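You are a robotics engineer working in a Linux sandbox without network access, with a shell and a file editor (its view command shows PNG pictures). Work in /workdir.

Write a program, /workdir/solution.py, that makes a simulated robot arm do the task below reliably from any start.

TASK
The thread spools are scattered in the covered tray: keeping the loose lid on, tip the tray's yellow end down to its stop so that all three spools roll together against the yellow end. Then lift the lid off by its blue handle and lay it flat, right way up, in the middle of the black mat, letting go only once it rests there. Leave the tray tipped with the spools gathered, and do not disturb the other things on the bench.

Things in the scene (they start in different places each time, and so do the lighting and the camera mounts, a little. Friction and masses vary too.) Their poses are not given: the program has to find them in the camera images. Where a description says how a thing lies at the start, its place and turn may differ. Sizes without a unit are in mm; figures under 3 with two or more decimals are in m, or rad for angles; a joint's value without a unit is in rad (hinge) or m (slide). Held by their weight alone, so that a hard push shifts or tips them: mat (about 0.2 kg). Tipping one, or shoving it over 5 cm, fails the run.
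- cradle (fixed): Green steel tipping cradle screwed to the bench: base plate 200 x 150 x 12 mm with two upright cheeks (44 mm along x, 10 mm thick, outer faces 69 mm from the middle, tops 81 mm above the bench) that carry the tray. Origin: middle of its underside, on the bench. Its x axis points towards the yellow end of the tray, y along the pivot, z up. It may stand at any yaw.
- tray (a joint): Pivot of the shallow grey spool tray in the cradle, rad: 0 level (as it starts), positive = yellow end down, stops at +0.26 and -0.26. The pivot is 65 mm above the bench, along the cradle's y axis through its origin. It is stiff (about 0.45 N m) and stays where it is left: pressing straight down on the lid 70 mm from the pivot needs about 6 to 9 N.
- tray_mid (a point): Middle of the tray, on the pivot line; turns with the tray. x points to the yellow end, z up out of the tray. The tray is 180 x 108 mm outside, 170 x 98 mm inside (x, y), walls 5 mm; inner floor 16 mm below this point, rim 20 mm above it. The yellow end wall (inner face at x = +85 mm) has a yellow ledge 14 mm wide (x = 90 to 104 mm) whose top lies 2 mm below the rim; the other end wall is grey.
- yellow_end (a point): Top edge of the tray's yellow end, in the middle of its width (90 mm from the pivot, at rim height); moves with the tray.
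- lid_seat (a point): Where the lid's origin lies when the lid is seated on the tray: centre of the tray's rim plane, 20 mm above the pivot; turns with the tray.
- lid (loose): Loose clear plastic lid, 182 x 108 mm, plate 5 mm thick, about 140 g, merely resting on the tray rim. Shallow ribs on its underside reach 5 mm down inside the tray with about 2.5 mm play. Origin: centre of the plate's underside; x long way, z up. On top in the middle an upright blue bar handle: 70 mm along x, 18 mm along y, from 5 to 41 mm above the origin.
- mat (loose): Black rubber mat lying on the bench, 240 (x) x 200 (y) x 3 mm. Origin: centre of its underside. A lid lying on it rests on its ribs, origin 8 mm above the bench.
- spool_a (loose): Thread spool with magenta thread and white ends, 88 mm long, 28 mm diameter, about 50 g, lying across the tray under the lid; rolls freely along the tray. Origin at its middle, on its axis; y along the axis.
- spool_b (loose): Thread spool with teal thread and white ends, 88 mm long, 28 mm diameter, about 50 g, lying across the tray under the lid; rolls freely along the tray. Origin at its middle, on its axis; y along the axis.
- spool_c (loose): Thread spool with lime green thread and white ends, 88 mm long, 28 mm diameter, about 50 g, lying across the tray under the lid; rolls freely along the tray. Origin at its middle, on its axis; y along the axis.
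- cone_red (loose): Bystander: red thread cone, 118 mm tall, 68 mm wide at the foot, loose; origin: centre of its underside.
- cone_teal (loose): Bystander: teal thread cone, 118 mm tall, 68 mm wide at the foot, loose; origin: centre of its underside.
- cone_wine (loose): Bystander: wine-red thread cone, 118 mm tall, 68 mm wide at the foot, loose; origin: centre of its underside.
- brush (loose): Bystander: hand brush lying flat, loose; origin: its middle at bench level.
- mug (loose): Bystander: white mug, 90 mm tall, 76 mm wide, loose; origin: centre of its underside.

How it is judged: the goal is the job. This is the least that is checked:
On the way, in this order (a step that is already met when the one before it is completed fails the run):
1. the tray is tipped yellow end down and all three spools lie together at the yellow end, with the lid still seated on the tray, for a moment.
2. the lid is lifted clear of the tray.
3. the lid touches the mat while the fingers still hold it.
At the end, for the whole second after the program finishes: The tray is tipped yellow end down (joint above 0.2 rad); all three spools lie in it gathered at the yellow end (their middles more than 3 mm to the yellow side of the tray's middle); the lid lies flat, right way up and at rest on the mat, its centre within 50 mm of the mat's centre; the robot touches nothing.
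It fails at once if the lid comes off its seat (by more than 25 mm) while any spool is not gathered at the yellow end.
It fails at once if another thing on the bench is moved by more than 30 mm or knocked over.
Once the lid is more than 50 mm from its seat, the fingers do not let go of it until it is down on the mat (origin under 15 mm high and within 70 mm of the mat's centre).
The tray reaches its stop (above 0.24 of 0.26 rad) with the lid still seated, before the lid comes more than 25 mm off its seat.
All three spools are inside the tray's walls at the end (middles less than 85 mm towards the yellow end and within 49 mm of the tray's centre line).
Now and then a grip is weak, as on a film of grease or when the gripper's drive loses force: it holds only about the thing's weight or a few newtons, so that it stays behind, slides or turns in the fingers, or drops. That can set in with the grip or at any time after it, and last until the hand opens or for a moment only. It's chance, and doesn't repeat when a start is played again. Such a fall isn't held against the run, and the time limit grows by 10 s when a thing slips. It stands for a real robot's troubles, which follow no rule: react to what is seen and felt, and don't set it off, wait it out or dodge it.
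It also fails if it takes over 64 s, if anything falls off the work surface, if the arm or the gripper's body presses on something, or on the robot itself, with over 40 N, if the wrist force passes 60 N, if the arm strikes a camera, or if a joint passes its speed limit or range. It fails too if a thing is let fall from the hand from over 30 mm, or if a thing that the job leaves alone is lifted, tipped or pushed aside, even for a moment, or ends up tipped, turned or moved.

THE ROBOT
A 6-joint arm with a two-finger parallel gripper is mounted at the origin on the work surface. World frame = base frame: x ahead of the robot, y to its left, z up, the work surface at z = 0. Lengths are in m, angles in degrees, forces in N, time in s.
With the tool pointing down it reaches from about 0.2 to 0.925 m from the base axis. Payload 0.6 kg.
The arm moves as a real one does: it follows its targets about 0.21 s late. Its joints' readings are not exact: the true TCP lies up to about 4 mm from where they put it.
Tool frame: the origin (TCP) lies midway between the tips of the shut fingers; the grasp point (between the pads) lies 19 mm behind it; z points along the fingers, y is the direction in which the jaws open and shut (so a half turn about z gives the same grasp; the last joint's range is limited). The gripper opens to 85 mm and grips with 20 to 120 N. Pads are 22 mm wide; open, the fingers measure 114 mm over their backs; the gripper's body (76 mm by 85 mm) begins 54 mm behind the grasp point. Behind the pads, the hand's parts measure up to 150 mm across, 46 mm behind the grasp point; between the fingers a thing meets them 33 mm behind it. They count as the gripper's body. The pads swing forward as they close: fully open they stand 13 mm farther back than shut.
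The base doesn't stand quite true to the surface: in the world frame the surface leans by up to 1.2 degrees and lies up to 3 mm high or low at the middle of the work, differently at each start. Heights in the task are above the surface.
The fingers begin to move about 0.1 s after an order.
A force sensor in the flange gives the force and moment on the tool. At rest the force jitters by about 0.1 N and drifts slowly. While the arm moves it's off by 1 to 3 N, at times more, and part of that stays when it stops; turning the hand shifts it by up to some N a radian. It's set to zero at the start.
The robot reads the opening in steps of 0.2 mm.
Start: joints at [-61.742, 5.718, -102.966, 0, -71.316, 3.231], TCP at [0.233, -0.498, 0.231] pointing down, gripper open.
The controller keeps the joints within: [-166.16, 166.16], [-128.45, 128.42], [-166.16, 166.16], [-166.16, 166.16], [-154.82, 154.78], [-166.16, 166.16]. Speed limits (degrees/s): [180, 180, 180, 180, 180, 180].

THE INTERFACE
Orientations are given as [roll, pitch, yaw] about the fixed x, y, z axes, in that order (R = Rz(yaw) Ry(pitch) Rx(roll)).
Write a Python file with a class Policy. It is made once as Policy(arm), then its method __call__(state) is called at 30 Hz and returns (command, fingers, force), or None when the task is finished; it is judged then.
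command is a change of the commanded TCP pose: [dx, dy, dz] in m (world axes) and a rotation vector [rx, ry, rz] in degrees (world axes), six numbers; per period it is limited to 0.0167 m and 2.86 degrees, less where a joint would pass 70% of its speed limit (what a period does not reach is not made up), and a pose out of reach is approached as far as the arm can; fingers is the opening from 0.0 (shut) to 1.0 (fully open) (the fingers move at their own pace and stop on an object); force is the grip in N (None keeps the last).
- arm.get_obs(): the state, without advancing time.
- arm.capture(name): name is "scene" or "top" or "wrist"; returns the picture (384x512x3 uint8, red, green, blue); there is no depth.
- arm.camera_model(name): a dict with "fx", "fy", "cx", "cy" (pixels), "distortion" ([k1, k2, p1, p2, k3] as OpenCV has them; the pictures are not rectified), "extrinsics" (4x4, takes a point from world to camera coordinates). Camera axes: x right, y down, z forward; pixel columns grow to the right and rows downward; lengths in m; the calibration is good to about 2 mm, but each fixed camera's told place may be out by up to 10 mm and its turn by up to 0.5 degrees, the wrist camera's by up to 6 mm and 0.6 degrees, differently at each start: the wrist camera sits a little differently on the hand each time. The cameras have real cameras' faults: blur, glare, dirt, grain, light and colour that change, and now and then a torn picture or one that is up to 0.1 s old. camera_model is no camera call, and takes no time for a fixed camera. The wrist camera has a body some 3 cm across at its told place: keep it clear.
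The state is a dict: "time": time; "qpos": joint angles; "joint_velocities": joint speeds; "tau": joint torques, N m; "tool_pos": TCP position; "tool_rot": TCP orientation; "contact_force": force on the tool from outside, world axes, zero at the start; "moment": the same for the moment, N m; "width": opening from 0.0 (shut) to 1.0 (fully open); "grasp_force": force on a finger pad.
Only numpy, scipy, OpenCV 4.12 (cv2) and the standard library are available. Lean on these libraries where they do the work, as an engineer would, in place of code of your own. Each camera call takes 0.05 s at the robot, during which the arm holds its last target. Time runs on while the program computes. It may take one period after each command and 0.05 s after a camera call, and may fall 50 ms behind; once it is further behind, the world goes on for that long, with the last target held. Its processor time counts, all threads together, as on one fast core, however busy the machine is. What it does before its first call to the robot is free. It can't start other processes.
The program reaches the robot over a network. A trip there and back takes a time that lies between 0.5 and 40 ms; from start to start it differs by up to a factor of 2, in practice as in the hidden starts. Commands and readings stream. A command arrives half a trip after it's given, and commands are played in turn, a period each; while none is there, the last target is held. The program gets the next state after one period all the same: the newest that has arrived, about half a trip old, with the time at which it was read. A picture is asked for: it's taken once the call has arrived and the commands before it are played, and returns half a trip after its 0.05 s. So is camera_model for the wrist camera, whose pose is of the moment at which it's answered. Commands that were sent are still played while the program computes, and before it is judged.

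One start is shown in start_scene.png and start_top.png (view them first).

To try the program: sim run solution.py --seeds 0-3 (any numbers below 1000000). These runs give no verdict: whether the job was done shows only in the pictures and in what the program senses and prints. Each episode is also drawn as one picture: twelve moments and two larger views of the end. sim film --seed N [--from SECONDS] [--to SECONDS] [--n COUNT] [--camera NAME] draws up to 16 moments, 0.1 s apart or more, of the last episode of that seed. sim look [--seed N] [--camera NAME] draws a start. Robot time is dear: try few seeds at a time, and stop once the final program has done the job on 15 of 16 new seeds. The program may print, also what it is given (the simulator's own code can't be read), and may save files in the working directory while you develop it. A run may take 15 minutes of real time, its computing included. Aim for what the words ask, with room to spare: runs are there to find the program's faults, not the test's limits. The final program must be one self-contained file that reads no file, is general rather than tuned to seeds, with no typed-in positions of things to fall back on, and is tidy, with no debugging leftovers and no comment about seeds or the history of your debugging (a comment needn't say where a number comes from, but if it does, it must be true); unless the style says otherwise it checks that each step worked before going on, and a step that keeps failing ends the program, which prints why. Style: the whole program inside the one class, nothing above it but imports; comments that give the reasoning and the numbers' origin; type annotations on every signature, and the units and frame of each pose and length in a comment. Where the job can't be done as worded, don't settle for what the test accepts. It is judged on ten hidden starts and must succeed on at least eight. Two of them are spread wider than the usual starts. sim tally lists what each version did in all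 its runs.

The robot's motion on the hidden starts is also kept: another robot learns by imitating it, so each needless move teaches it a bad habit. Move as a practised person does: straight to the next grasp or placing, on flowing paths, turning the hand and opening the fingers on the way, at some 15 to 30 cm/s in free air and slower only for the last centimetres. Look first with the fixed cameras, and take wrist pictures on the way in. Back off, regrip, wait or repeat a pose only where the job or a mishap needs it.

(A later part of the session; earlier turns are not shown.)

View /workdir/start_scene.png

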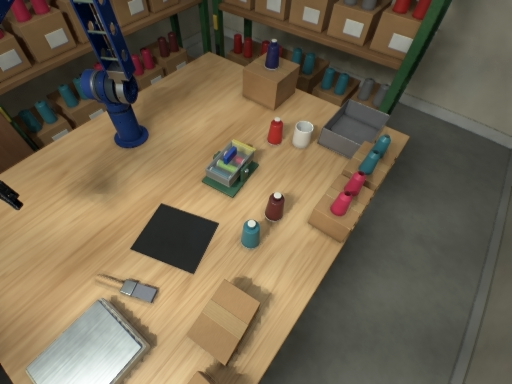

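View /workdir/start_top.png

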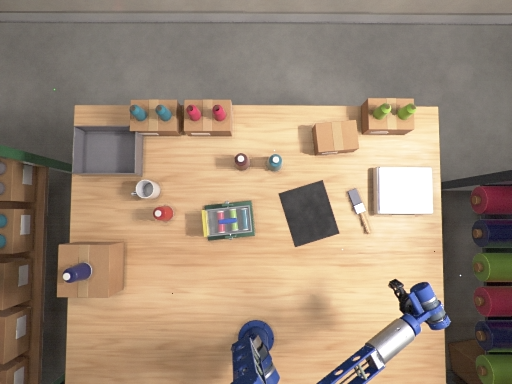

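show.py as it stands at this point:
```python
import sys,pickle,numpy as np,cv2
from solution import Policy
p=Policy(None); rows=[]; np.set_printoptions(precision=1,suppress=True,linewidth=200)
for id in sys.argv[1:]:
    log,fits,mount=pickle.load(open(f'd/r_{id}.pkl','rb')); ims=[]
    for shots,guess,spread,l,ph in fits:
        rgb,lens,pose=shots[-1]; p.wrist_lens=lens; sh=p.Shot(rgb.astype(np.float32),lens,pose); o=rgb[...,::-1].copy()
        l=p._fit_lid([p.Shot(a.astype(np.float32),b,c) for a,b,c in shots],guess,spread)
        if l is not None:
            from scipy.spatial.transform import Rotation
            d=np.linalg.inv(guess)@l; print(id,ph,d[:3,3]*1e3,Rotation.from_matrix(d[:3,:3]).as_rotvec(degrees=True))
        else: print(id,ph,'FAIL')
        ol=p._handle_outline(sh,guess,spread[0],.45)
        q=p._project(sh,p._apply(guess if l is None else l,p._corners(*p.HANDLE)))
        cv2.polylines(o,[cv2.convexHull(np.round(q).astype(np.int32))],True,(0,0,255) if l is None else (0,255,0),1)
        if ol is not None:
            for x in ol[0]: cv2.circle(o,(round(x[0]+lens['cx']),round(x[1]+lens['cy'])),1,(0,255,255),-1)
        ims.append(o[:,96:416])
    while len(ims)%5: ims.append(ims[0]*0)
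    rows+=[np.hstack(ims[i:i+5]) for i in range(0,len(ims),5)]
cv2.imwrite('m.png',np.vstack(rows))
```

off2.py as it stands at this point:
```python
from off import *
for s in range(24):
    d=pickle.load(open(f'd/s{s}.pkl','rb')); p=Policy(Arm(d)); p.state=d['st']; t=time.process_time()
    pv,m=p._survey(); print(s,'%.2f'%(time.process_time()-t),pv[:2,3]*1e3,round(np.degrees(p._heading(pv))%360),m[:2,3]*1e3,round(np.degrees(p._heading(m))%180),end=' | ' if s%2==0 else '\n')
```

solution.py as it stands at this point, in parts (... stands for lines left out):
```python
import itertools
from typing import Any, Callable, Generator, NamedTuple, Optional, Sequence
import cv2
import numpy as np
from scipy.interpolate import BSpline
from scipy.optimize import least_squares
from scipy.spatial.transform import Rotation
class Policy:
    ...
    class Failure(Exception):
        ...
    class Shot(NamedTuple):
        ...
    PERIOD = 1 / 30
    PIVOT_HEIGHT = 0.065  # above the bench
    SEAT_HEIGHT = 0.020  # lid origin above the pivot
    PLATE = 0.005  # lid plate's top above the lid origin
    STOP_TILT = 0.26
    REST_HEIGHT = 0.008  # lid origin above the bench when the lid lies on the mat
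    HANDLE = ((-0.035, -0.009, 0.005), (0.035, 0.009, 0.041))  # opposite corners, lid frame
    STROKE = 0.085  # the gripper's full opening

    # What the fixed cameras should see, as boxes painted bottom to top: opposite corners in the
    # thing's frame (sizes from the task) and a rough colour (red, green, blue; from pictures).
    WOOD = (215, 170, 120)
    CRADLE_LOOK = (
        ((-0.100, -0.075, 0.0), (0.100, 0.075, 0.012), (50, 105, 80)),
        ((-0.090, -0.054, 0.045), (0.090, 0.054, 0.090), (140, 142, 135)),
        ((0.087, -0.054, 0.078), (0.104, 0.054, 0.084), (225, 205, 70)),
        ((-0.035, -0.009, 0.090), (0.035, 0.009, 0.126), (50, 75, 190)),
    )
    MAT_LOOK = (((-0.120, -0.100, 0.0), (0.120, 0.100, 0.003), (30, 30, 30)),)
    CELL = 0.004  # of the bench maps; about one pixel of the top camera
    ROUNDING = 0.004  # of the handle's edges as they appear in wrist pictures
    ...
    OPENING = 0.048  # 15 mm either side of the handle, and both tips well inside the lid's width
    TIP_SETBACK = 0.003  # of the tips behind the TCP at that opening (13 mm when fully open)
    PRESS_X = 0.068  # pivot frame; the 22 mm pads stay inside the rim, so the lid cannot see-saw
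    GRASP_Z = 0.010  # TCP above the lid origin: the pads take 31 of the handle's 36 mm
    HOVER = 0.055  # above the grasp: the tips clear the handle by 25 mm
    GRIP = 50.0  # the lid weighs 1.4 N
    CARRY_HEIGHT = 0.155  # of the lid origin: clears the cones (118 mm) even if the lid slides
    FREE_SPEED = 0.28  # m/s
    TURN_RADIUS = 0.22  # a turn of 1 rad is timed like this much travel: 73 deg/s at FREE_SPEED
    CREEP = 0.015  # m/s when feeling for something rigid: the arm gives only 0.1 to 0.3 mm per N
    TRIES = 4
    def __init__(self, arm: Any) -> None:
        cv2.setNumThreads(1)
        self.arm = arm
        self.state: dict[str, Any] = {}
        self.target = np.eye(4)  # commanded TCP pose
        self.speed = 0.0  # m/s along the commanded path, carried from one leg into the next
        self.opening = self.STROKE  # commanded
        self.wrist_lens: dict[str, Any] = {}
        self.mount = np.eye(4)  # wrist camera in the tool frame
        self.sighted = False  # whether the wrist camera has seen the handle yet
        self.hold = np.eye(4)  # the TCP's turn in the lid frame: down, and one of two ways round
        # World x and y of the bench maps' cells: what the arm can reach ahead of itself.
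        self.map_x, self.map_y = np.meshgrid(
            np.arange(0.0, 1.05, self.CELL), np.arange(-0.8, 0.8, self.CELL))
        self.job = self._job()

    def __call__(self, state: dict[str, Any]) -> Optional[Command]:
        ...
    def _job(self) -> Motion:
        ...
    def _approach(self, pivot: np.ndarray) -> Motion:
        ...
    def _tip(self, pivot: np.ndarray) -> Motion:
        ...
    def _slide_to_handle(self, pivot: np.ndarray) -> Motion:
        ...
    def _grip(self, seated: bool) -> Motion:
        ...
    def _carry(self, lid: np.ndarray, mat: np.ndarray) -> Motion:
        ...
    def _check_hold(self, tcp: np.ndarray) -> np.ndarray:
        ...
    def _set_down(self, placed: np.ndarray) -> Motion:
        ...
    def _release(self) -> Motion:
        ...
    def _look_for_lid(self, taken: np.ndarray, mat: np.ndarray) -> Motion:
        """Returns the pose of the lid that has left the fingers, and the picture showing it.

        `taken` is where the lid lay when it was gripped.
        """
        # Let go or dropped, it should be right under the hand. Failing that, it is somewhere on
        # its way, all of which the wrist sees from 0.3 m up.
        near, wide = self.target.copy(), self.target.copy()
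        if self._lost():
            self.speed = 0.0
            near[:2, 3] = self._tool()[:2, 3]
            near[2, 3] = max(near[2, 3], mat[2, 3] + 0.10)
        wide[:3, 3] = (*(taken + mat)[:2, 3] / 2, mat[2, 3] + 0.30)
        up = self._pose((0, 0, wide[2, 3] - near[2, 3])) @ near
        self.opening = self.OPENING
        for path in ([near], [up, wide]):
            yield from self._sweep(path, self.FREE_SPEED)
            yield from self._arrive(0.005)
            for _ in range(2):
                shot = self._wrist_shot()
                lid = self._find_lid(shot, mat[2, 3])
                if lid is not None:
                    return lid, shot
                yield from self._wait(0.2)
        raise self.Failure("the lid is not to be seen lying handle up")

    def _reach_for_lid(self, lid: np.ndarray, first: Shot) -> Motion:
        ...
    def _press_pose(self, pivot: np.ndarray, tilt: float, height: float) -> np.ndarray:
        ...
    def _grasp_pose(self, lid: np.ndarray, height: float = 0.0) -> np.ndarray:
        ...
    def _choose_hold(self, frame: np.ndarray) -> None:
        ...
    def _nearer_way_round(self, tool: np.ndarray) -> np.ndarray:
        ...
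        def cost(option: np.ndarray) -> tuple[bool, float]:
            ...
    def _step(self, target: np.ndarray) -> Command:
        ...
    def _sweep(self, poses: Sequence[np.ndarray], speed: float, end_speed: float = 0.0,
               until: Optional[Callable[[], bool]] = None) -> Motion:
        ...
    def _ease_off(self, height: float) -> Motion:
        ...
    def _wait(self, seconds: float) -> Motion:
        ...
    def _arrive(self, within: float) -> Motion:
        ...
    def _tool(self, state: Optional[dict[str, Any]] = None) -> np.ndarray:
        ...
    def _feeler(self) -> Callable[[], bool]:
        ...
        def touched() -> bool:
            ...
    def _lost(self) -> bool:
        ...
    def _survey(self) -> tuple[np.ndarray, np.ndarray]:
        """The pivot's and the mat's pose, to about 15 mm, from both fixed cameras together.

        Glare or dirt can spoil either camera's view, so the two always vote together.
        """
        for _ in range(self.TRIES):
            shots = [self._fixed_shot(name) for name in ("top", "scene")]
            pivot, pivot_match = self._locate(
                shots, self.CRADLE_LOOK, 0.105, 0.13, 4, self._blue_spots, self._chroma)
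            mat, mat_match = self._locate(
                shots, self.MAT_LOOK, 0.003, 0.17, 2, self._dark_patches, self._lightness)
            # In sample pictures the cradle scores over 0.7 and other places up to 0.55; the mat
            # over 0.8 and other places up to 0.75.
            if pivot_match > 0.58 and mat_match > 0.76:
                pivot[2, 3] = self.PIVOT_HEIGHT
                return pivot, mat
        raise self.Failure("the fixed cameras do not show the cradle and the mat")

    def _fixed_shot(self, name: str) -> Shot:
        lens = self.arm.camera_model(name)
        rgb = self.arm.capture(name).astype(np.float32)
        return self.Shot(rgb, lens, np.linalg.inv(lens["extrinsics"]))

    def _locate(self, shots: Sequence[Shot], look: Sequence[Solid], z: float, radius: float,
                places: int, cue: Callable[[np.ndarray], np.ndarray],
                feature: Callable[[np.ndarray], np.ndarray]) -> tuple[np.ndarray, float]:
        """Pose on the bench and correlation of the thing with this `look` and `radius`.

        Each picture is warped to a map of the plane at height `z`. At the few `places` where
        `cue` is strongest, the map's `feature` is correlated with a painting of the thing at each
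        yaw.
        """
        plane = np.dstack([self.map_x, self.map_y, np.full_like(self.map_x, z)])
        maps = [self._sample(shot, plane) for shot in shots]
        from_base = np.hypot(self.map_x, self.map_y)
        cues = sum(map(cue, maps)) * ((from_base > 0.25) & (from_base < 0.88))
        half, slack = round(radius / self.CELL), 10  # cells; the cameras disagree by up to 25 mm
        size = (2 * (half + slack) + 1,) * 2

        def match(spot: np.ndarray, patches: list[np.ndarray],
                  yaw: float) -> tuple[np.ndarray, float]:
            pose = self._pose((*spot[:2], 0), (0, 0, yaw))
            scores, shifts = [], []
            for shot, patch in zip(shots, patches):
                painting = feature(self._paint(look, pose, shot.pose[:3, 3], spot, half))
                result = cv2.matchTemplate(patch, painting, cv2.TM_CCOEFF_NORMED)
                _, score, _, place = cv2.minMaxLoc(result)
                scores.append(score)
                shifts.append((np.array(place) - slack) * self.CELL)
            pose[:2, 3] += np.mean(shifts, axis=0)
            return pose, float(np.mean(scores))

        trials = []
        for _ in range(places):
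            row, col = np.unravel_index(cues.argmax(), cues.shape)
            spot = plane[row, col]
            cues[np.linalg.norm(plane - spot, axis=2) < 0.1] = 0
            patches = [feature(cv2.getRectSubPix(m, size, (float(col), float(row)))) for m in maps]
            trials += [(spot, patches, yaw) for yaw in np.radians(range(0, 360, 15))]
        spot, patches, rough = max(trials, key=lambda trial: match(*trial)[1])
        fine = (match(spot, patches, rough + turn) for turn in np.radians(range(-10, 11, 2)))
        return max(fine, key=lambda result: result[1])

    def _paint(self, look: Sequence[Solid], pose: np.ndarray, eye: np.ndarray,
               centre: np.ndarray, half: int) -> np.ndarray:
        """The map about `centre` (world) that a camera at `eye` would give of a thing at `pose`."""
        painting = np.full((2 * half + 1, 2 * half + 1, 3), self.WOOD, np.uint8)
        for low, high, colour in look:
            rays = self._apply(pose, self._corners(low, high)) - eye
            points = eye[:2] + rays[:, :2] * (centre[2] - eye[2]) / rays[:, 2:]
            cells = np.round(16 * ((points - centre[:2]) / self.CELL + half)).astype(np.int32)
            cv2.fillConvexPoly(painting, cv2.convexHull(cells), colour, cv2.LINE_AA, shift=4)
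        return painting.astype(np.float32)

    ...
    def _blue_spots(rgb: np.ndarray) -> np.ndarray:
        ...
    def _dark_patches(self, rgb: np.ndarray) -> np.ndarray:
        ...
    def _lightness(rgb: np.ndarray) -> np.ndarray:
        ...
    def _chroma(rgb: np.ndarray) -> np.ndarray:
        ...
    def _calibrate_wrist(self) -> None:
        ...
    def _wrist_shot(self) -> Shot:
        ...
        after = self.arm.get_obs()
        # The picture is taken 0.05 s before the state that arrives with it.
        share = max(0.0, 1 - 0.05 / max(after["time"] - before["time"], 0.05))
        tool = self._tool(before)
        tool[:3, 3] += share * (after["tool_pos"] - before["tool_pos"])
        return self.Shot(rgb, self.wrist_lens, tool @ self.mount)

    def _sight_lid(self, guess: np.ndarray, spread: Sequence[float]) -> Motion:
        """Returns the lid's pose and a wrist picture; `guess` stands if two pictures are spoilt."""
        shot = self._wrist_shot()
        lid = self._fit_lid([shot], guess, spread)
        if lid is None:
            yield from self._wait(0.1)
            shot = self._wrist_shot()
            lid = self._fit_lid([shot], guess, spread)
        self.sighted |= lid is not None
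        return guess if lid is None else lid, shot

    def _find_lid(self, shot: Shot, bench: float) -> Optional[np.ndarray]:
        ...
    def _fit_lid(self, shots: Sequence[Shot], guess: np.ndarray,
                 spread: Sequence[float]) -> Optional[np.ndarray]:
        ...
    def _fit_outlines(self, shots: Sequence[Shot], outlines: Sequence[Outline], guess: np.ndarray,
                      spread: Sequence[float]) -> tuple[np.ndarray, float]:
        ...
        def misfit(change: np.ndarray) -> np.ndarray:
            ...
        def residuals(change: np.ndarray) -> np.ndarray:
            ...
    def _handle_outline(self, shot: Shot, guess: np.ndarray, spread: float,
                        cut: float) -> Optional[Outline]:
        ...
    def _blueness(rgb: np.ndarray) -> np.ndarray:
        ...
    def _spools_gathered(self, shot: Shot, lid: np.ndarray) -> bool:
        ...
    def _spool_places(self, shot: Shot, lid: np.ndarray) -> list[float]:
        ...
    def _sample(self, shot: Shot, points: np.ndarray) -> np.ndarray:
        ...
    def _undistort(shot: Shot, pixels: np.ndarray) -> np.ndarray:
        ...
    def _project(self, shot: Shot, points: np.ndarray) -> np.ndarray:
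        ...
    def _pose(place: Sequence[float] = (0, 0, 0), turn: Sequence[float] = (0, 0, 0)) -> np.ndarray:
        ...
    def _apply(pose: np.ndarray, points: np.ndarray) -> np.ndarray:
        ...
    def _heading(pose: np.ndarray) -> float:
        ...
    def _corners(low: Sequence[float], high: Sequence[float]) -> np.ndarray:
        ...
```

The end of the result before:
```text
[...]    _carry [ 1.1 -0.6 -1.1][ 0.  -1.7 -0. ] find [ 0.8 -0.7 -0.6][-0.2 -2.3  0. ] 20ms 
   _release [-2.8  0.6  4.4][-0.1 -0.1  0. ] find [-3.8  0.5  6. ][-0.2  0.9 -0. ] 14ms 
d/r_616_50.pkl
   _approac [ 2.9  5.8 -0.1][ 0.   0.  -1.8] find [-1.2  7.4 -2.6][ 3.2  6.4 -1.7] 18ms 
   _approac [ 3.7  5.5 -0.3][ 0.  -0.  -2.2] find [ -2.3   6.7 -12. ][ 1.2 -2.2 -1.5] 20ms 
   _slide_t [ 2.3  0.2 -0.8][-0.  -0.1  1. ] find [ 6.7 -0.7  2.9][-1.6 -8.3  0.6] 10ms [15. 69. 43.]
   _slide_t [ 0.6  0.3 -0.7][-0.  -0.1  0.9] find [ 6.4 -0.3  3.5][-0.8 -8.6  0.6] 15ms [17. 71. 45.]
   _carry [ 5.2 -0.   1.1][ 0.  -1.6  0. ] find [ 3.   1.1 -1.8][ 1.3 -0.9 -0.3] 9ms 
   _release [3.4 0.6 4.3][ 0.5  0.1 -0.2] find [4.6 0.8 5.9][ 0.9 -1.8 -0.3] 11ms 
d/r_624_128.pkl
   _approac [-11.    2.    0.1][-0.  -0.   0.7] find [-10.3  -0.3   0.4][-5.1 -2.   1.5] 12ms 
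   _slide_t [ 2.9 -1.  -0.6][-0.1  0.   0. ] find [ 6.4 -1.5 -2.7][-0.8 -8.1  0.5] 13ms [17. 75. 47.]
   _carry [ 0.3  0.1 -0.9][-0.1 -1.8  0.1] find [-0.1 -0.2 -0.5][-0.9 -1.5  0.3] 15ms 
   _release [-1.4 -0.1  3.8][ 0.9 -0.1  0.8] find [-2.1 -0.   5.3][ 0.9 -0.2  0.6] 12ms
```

```bash
cd /workdir; python3 - <<'E'
s=open('solution.py').read()
a="""                lid = self._find_lid(shot, mat[2, 3])
                if lid is not None:"""
assert a in s
s=s.replace(a,"""                # One view tells tilt poorly, so first ask whether the lid has just stayed behind.
                lid = self._fit_lid([shot], taken, (0.003, 0.003, 0.002, 0.01, 0.01, 0.03))
                if lid is None or np.linalg.norm((lid - taken)[:3, 3]) > 0.008:
                    lid = self._find_lid(shot, mat[2, 3])
                if lid is not None:""")
open('solution.py','w').write(s)
E
cat > drop.txt <<'E'
_B2 = Policy
class Policy(_B2):
    t0=None
    def __call__(s, st):
        r=super().__call__(st)
        if r is not None and s.ph.startswith('_carry'):
            if s.t0 is None: s.t0=st['time']+DROP[s.id]; print('drop after',DROP[s.id])
            if s.t0<=st['time']<s.t0+(0.45 if DROP[s.id]==0 else 0.12): r=(r[0],0.32,r[2])
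        return r
import collections
DROP=collections.defaultdict(lambda:1.0,{'476_248':0,'666_140':0.45,'610_196':0.8,'590_84':1.3})
E
rm d/r_*; cat solution.py wrap.txt drop.txt > devdrop.py; sim run devdrop.py --seeds 4-7
```

```text
seed 4: ran (17.32 s, 0.45 s of it while the program computed)
  peaks (forces smoothed over 0.04 s; joint_speed as a share of its limit): {'wrist_N': 17.45, 'joint_speed': 0.42}
  printed:
    id 476_248 yaw -152 mat [ 522. -130.]
    0.00 _approach z 230.4 w 84.9 pad 0.0
        fit [-10.    8.4   1.2] [0.  0.  2.1] 16ms
    4.17 _tip z 115.5 w 47.9 pad 0.0
    5.78 _slide_to_handle z 75.8 w 48.1 pad 7.5
        fit [ 2.2  1.1 -0.9] [-0.   0.1 -0.7] 11ms
        spools True [49. 17. 75.]
    6.75 _grip z 101.4 w 47.9 pad 0.0
    7.15 _carry z 100.8 w 17.2 pad 50.9
    drop after 0
    7.88 _look_for_lid z 163.0 w 7.8 pad 0.0
        fit [-0.  -0.  -0.4] [-0.1  0.  -0.2] 10ms
    The lid has slipped; taking it again.
    8.62 _reach_for_lid z 171.2 w 47.9 pad 0.0
        fit [-0.5 -0.2 -2.1] [-0.3  3.8  0.1] 20ms
    10.90 _grip z 99.7 w 47.9 pad 0.0
    11.30 _carry z 98.5 w 17.2 pad 51.4
        fit [-1.2 -0.1 -1.4] [-0.   2.5  0. ] 10ms
    13.33 _carry/_set_down z 111.0 w 17.2 pad 49.6
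    15.04 _release z 22.3 w 17.2 pad 51.8
    15.81 _look_for_lid z 63.2 w 47.9 pad 0.0
        fit FAILED
        fit [ -2.2  -2.6 -17.7] [-5.8 -1.1  0.9] 8ms
    Done: the tray is tipped and the lid lies on the mat.
    15.94  z 74.5 w 47.9 pad 0.0
seed 5: ran (17.36 s, 0.48 s of it while the program computed)
  peaks (forces smoothed over 0.04 s; joint_speed as a share of its limit): {'wrist_N': 14.51, 'joint_speed': 0.41}
  printed:
    id 666_140 yaw -77 mat [ 464. -136.]
    0.00 _approach z 231.0 w 84.9 pad 0.0
        fit FAILED
    3.66 _approach/_sight_lid z 154.7 w 47.9 pad 0.0
        fit FAILED
    3.83 _approach z 134.5 w 47.9 pad 0.0
    4.24 _tip z 116.3 w 47.9 pad 0.0
    6.21 _slide_to_handle z 68.9 w 48.1 pad 6.4
        fit [-10.2   4.9  -0.4] [-0.1 -0.1  0.1] 10ms
        spools True [15. 45. 73.]
    7.35 _grip z 94.5 w 47.9 pad 0.0
    7.75 _carry z 97.0 w 17.2 pad 51.9
    drop after 0.45
    8.62 _look_for_lid z 163.2 w 7.8 pad 0.0
        fit FAILED
        fit [7.3 2.  4.2] [-3.5 -9.1 -1.9] 18ms
    The lid has slipped; taking it again.
    9.38 _reach_for_lid z 164.7 w 47.9 pad 0.0
        fit [ 3.6  0.7 13.1] [-4.  -4.7  0.6] 17ms
    11.96 _grip z 46.8 w 47.9 pad 0.0
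    12.32 _carry z 46.1 w 18.9 pad 46.6
        fit [-0.2  0.3  1. ] [-0.   0.3 -0.1] 7ms
    14.16 _carry/_set_down z 103.4 w 17.2 pad 48.7
    15.07 _release z 27.4 w 17.2 pad 49.6
    15.84 _look_for_lid z 67.7 w 47.9 pad 0.0
        fit FAILED
        fit [ 0.4 -0.6 -6.9] [-1.3 -2.1 -0.1] 8ms
    Done: the tray is tipped and the lid lies on the mat.
    15.97  z 79.0 w 47.9 pad 0.0
seed 6: ran (18.46 s, 0.4 s of it while the program computed)
  peaks (forces smoothed over 0.04 s; joint_speed as a share of its limit): {'wrist_N': 19.76, 'joint_speed': 0.35}
  printed:
    id 610_196 yaw -45 mat [ 428. -306.]
    0.00 _approach z 230.4 w 84.9 pad 0.0
        fit [-20.3   3.1  -1.7] [ 0.  -0.  -0.9] 17ms
    4.32 _tip z 114.6 w 47.9 pad 0.0
    5.88 _slide_to_handle z 77.8 w 48.1 pad 9.1
        fit [19.3  0.2 -1. ] [ 0.  -0.   1.3] 7ms
        spools True [45. 75. 15.]
    7.23 _grip z 101.2 w 47.9 pad 0.0
    7.63 _carry z 98.4 w 17.2 pad 52.2
    drop after 0.8
    8.83 _look_for_lid z 175.9 w 9.0 pad 0.0
        fit FAILED
        fit [  4.7  -0.6 -18.5] [-3.1 -2.7 -0.2] 8ms
    The lid has slipped; taking it again.
    9.63 _reach_for_lid z 174.7 w 47.9 pad 0.0
        fit [-0.7 -1.   8. ] [ 1.6 -4.3  1. ] 28ms
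    12.18 _grip z 18.0 w 47.9 pad 0.0
    12.57 _carry z 17.4 w 17.5 pad 48.3
        fit [ 0.   0.2 -1.5] [-0.  -1.4 -0.1] 9ms
    14.78 _carry/_set_down z 114.1 w 17.2 pad 48.5
    16.16 _release z 29.4 w 17.2 pad 49.6
    16.93 _look_for_lid z 69.2 w 47.9 pad 0.0
        fit FAILED
        fit [ -4.6  -1.3 -14.1] [-2.5  2.2  0.4] 12ms
    Done: the tray is tipped and the lid lies on the mat.
    17.06  z 81.0 w 47.9 pad 0.0
seed 7: ran (17.28 s, 0.48 s of it while the program computed)
  peaks (forces smoothed over 0.04 s; joint_speed as a share of its limit): {'wrist_N': 15.96, 'joint_speed': 0.5}
  printed:
    id 590_84 yaw -99 mat [ 474. -292.]
    0.00 _approach z 231.0 w 84.9 pad 0.0
        fit [-3.7  5.3 -2. ] [0.  0.  0.1] 9ms
    3.77 _tip z 114.4 w 47.9 pad 0.0
    5.43 _slide_to_handle z 72.8 w 48.1 pad 6.5
        fit [-1.   1.5 -0.8] [ 0.1 -0.1  0.8] 11ms
        spools True [17. 73. 47.]
    6.44 _grip z 97.9 w 47.9 pad 0.0
    6.84 _carry z 98.6 w 17.2 pad 51.0
    drop after 1.3
    8.54 _look_for_lid z 159.3 w 9.0 pad 0.0
        fit FAILED
        fit [-1.1  0.2  1.8] [-0.  -7.1 -0.7] 12ms
    The lid has slipped; taking it again.
    9.28 _reach_for_lid z 131.9 w 47.9 pad 0.0
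        fit [-0.  -0.5 -4.2] [0.1 2.3 0.3] 35ms
    11.84 _grip z 22.8 w 47.9 pad 0.0
    12.24 _carry z 20.8 w 17.0 pad 52.6
        fit [-1.  -0.  -4.8] [-0.   4.1  0.1] 7ms
    13.68 _carry/_set_down z 113.3 w 17.0 pad 51.7
    14.93 _release z 26.1 w 17.0 pad 53.0
    15.69 _look_for_lid z 65.2 w 47.9 pad 0.0
        fit FAILED
        fit [  3.4   0.8 -15.2] [ 1.6 -0.2  0.5] 11ms
    Done: the tray is tipped and the lid lies on the mat.
    15.82  z 77.1 w 47.9 pad 0.0
seed 4 drawn, picture: /workdir/pics/film_36_4.png
seed 5 drawn, picture: /workdir/pics/film_36_5.png
seed 6 drawn, picture: /workdir/pics/film_36_6.png
seed 7 drawn, picture: /workdir/pics/film_36_7.png
4 run
```

```bash
cd /workdir; python3 show.py 666_140 610_196 >/dev/null; sim film --seed 5 --from 8.3 --to 14.5 --n 12 --camera scene
```

View /workdir/m.png

View /workdir/pics/film_36_5.png

```text
picture: /workdir/pics/part_0_5.png
```

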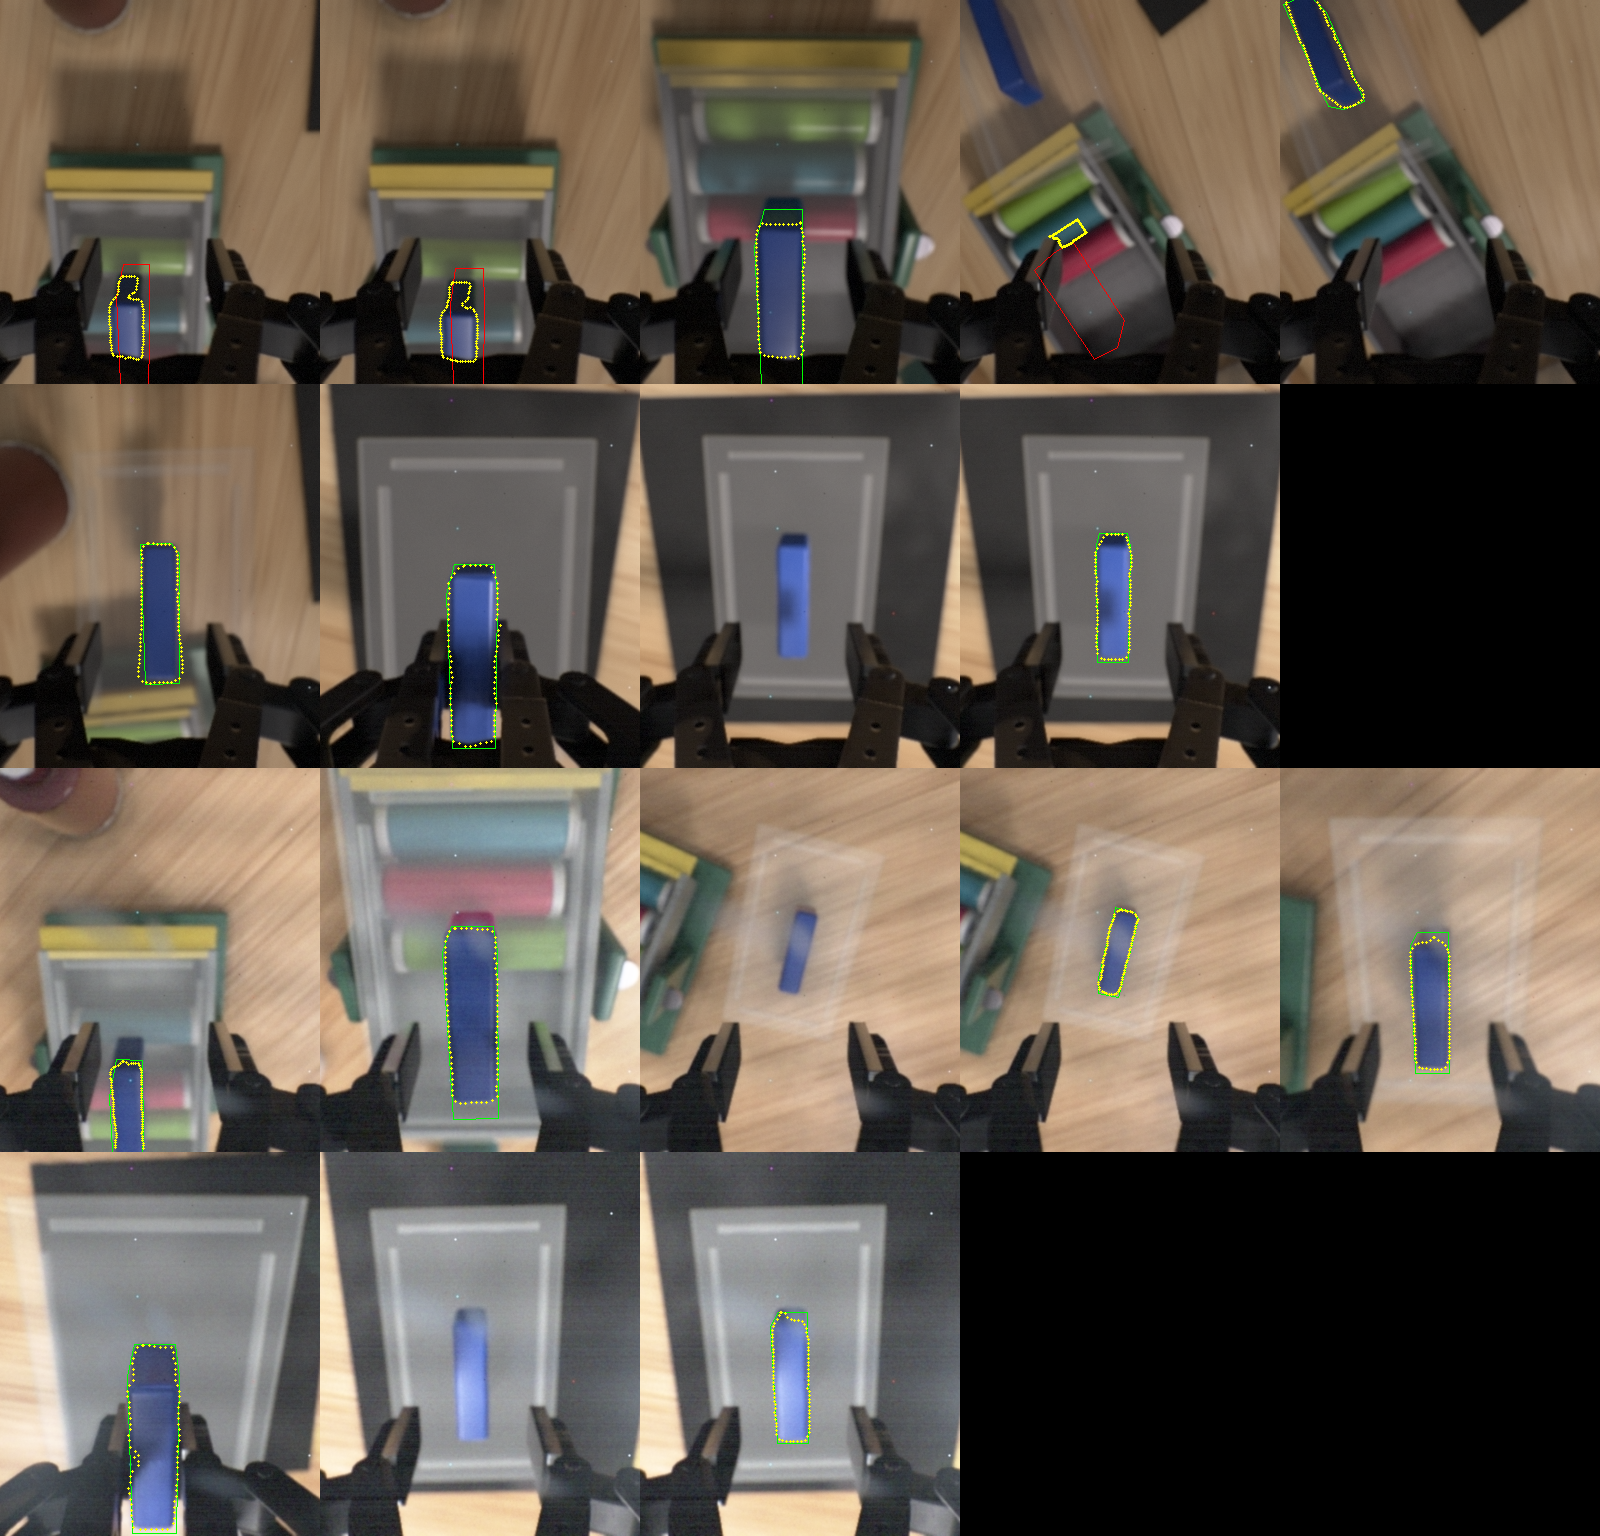

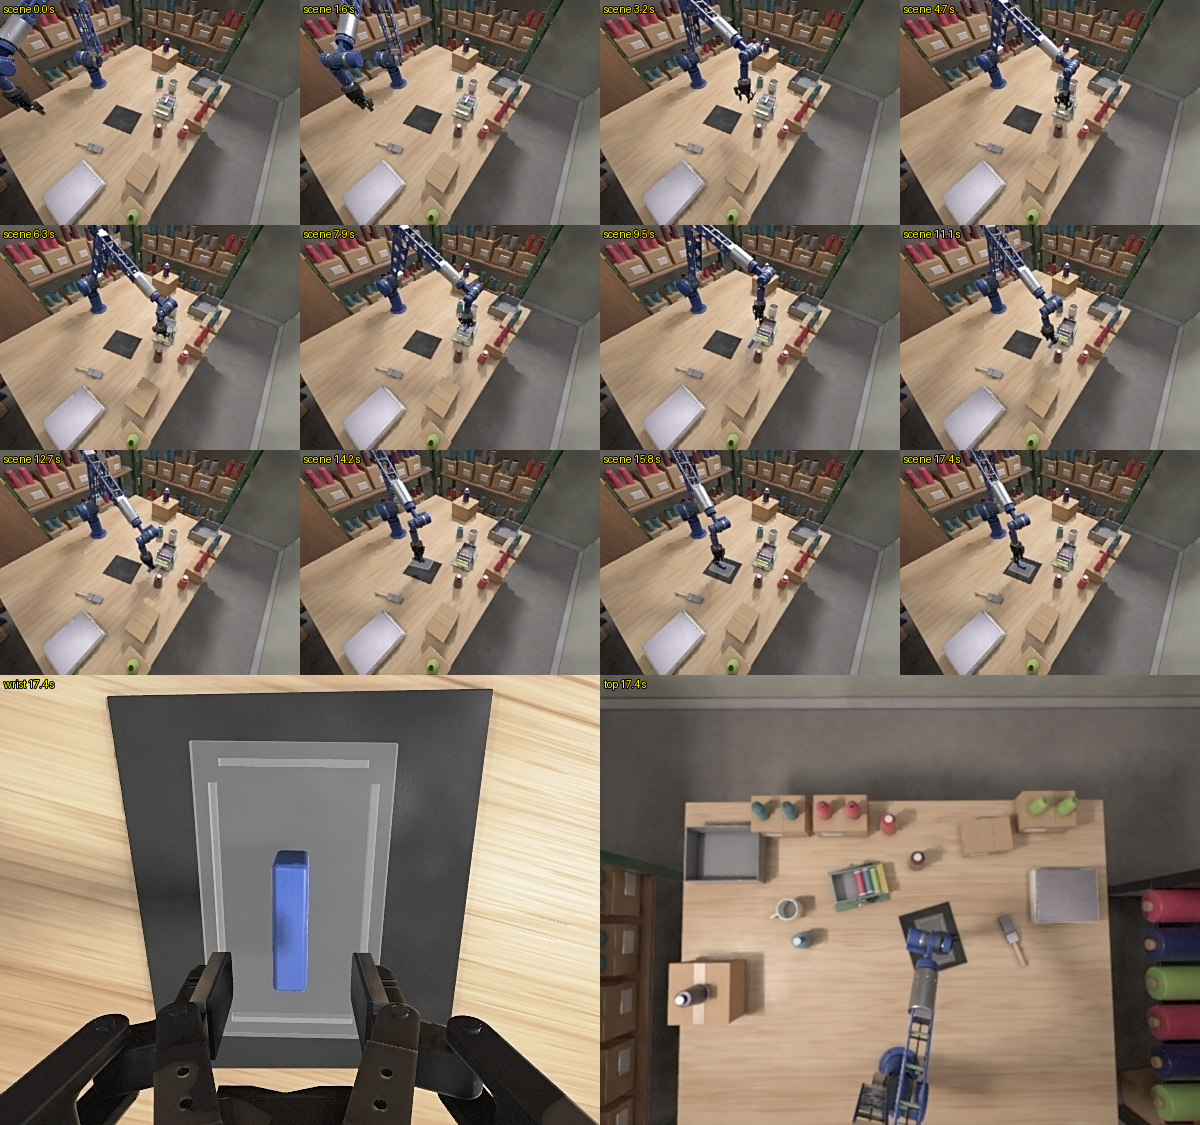

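```bash
cd /workdir; cat > ed.py <<'E'
class Ed:
    def __init__(s): s.s=open('solution.py').read()
    def rep(s,a,b,new):
        i=s.s.index(a); j=s.s.index(b,i); s.s=s.s[:i]+new+s.s[j:]
    def sub(s,a,b):
        assert s.s.count(a)==1,(a,s.s.count(a)); s.s=s.s.replace(a,b)
    def save(s): open('solution.py','w').write(s.s)
E
python3 - <<'E'
from ed import Ed
e=Ed(); rep,sub=e.rep,e.sub
sub("        ((-0.090, -0.054, 0.045)","        ((-0.022, -0.069, 0.012), (0.022, 0.069, 0.081), (50, 105, 80)),\n        ((-0.090, -0.054, 0.045)")
rep("    def _locate","    def _paint",'''    def _locate(self, shots: Sequence[Shot], look: Sequence[Solid], z: float, places: int,
                cue: Filter, feature: Filter) -> tuple[np.ndarray, float]:
        """Pose on the bench and correlation of the thing with this `look`, wherever it is.

        The pictures are warped to maps of the plane at height `z`. The thing is tried at every yaw
        in the few `places` where the maps' `cue` is strongest.
        """
        # World x and y: the bench ahead of the robot, as far as the arm reaches.
        x, y = np.meshgrid(np.arange(0.0, 1.05, self.CELL), np.arange(-0.8, 0.8, self.CELL))
        plane = np.dstack([x, y, np.full_like(x, z)])
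        cues = sum(cue(self._sample(shot, plane)) for shot in shots)
        cues *= (np.hypot(x, y) > 0.25) & (np.hypot(x, y) < 0.88)
        found = []
        for _ in range(places):
            spot = plane[np.unravel_index(cues.argmax(), cues.shape)]
            cues[np.linalg.norm(plane - spot, axis=2) < 0.1] = 0
            found.append(self._match(shots, look, spot, np.radians(range(0, 360, 15)), feature))
        rough, _ = max(found, key=lambda result: result[1])
        yaws = self._heading(rough) + np.radians(range(-10, 11, 2))
        return self._match(shots, look, np.r_[rough[:2, 3], z], yaws, feature)

    def _match(self, shots: Sequence[Shot], look: Sequence[Solid], spot: np.ndarray,
               yaws: np.ndarray, feature: Filter) -> tuple[np.ndarray, float]:
        """Pose on the bench and correlation of the thing with this `look`, near world point `spot`.

        Maps of the level plane through `spot` are correlated, by their `feature`, with a painting
        of the thing at each of the `yaws`. Each camera finds its own shift; these are averaged.
        """
        half = round((np.hypot(*look[0][1][:2]) + 0.01) / self.CELL)  # cells, round the footprint
        slack = 8  # cells; a fixed camera can be out by over 20 mm at the bench
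        x, y = (np.mgrid[-half - slack:half + slack + 1, -half - slack:half + slack + 1])[::-1]
        grid = spot + self.CELL * np.dstack([x, y, np.zeros_like(x)])
        maps = [feature(self._sample(shot, grid)) for shot in shots]
        found = []
        for yaw in yaws:
            pose = self._pose((*spot[:2], 0), (0, 0, yaw))
            scores, shifts = [], []
            for shot, seen in zip(shots, maps):
                painting = feature(self._paint(look, pose, shot.pose[:3, 3], spot, half))
                result = cv2.matchTemplate(seen, painting, cv2.TM_CCOEFF_NORMED)
                _, score, _, place = cv2.minMaxLoc(result)
                scores.append(score)
                shifts.append((np.array(place) - slack) * self.CELL)
            pose[:2, 3] += np.mean(shifts, axis=0)
            found.append((pose, float(np.mean(scores))))
        return max(found, key=lambda result: result[1])

''')
sub("0.105, 0.13, 4,","0.105, 4,"); sub("0.003, 0.17, 2,","0.003, 2,")
rep("        # World x and y of the bench maps","        self.job =","")
sub("    Outline = ","    Filter = Callable[[np.ndarray], np.ndarray]\n    Outline = ")
sub("    def _sight_lid",'''    def _sight_cradle(self, shot: Shot, pivot: np.ndarray) -> tuple[np.ndarray, float]:
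        """The pivot's pose near `pivot` and its correlation, from a picture of the level tray.

        The handle alone will not do here: seen at a slant, it may show a black end face while the
        hand hides its other end.
        """
        rgb = shot.rgb.copy()
        rgb[[0, -1]] = rgb[:, [0, -1]] = 0  # so that all outside the picture is sampled as black
        black = 0.35 * np.median(rgb[::8, ::8].max(axis=2))

        def feature(colours: np.ndarray) -> np.ndarray:
            chroma = self._chroma(colours)
            hidden = colours.max(axis=2) < black  # by the fingers, or outside the picture
            chroma[hidden] = chroma[~hidden].mean(axis=0)
            return chroma

        spot = pivot[:3, 3] + (0, 0, self.SEAT_HEIGHT)
        yaws = self._heading(pivot) + np.radians([-3, -1.5, 0, 1.5, 3])
        seen, score = self._match([shot._replace(rgb=rgb)], self.CRADLE_LOOK, spot, yaws, feature)
        seen[2, 3] = pivot[2, 3]
        return seen, score

    def _sight_lid''')
e.save()
E
cat > off4.py <<'E'
import sys,pickle,glob,numpy as np,cv2,time
from solution import Policy
from scipy.spatial.transform import Rotation
p=Policy(None); np.set_printoptions(precision=1,suppress=True,linewidth=200); rng=np.random.default_rng(0)
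def test(sh,pv,tag):
    out=[]
    for k in range(5):
        g=pv@p._pose((*(rng.uniform(-.015,.015,2)*(k>0)),0)); t=time.time(); s,sc=p._sight_cradle(sh,g); t=time.time()-t; d=np.linalg.inv(pv)@s
        out.append('%s %.0f %.2f'%(d[:2,3]*1e3,np.degrees(p._heading(d)),sc))
    print(tag,' | '.join(out),'flip %.2f'%p._sight_cradle(sh,pv@p._pose(turn=(0,0,np.pi)))[1],'%.0fms'%(t*1e3))
for f in sorted(glob.glob('d/r_*')):
    log,fits,mount=pickle.load(open(f,'rb'))
    for shots,guess,spread,l0,ph in fits:
        if 'approach' not in ph: continue
        rgb,lens,pose=shots[-1]; test(p.Shot(rgb.astype(np.float32),lens,pose),guess@p._pose((0,0,-.02)),f)
for f,(x,y,a) in zip(sorted(glob.glob('d/m_*')),((.518,.16,186),(.61,.196,315))):
    log,pics=pickle.load(open(f,'rb'))
    for q in pics[2:4]: test(p.Shot(q[1].astype(np.float32),q[2],np.linalg.inv(q[2]['extrinsics'])),p._pose((x,y,.065),(0,0,np.radians(a))),q[0])
E
python3 off4.py; python3 off2.py
```

```text
d/r_476_248.pkl [-5.2  7.3] 1 0.76 | [-6.   8.6] -2 0.74 | [-6.8  7.4] 1 0.76 | [-5.7  7.1] 1 0.76 | [-6.   7.9] 1 0.77 flip 0.65 11ms
d/r_590_84.pkl [-0.6  4. ] 0 0.71 | [-0.3  4.5] 1 0.71 | [0.4 5.4] 1 0.72 | [2.4 3.9] 1 0.72 | [0.6 6.8] 0 0.71 flip 0.51 11ms
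d/r_610_196.pkl [0. 0.] 0 0.77 | [2.3 1.6] 0 0.78 | [ 0.6 -0.7] 0 0.77 | [0.8 0.3] 0 0.77 | [2.7 1.7] 0 0.77 flip 0.61 12ms
d/r_666_140.pkl [-6.9  5.7] 0 0.67 | [-7.   5.7] 0 0.67 | [-5.2  3.9] 0 0.68 | [-6.1  4.8] 0 0.67 | [-5.6  4.1] 0 0.68 flip 0.48 13ms
d/r_666_140.pkl [-6.9  5.7] 0 0.63 | [-7.1  5.6] 0 0.63 | [-5.1  3.9] 1 0.62 | [-7.3  7.6] -1 0.62 | [-5.6  4.3] 0 0.62 flip 0.43 12ms
b [-3.1  8.4] 1 0.73 | [-2.5  8.3] 1 0.72 | [-2.8  9.4] 1 0.72 | [-1.9  4.9] 1 0.74 | [-1.6 10. ] -0 0.72 flip 0.60 12ms
c [-3.1  8.4] 3 0.69 | [0.5 9.1] 1 0.69 | [-1.6  8.7] 1 0.69 | [-1.9  4.5] 1 0.69 | [-2.   8.1] 3 0.67 flip 0.60 12ms
b [ 2.8 -2.8] 0 0.71 | [ 1.  -0.5] 0 0.70 | [2.8 0.6] 0 0.72 | [ 3.6 -2.1] 0 0.71 | [ 2.2 -1.2] 0 0.72 flip 0.57 12ms
c [0. 0.] 0 0.63 | [ 0.9 -2.7] 0 0.64 | [ 0.3 -1.5] 0 0.63 | [ 0.7 -4. ] 0 0.63 | [-0.2  1.2] 0 0.62 flip 0.47 12ms
0 0.58 [518. 160.] 186 [ 616. -236.] 165 | 1 0.53 [624. 126.] 161 [ 470. -278.] 9
2 0.55 [520.  44.] 214 [ 568. -296.] 157 | 3 0.56 [616.  50.] 30 [ 578. -216.] 176
4 0.49 [476. 248.] 208 [ 522. -132.] 6 | 5 0.50 [666. 140.] 283 [ 464. -136.] 15
6 0.50 [610. 196.] 315 [ 428. -306.] 11 | 7 0.50 [590.  84.] 261 [ 472. -292.] 174
8 0.50 [540. 190.] 103 [ 568. -298.] 171 | 9 0.49 [512. 186.] 99 [ 476. -296.] 159
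10 0.49 [656. 132.] 234 [ 532. -140.] 167 | 11 0.48 [564.  28.] 191 [ 506. -324.] 156
12 0.50 [490. 130.] 244 [656. -76.] 161 | 13 0.48 [576. 122.] 161 [ 496. -306.] 4
14 0.49 [580.  22.] 129 [ 492. -312.] 4 | 15 0.53 [590. 140.] 197 [ 568. -132.] 32
16 0.53 [572. 194.] 304 [ 568. -252.] 161 | 17 0.51 [582. 184.] 313 [ 566. -218.] 165
18 0.50 [516. 132.] 210 [674. -88.] 41 | 19 0.50 [604. 184.] 203 [ 512. -272.] 159
20 0.51 [496.  18.] 9 [ 528. -260.] 19 | 21 0.50 [608. 118.] 212 [ 448. -338.] 141
22 0.51 [462.  -2.] 54 [ 472. -308.] 2 | 23 0.50 [532. 134.] 221 [ 516. -150.] 178
```

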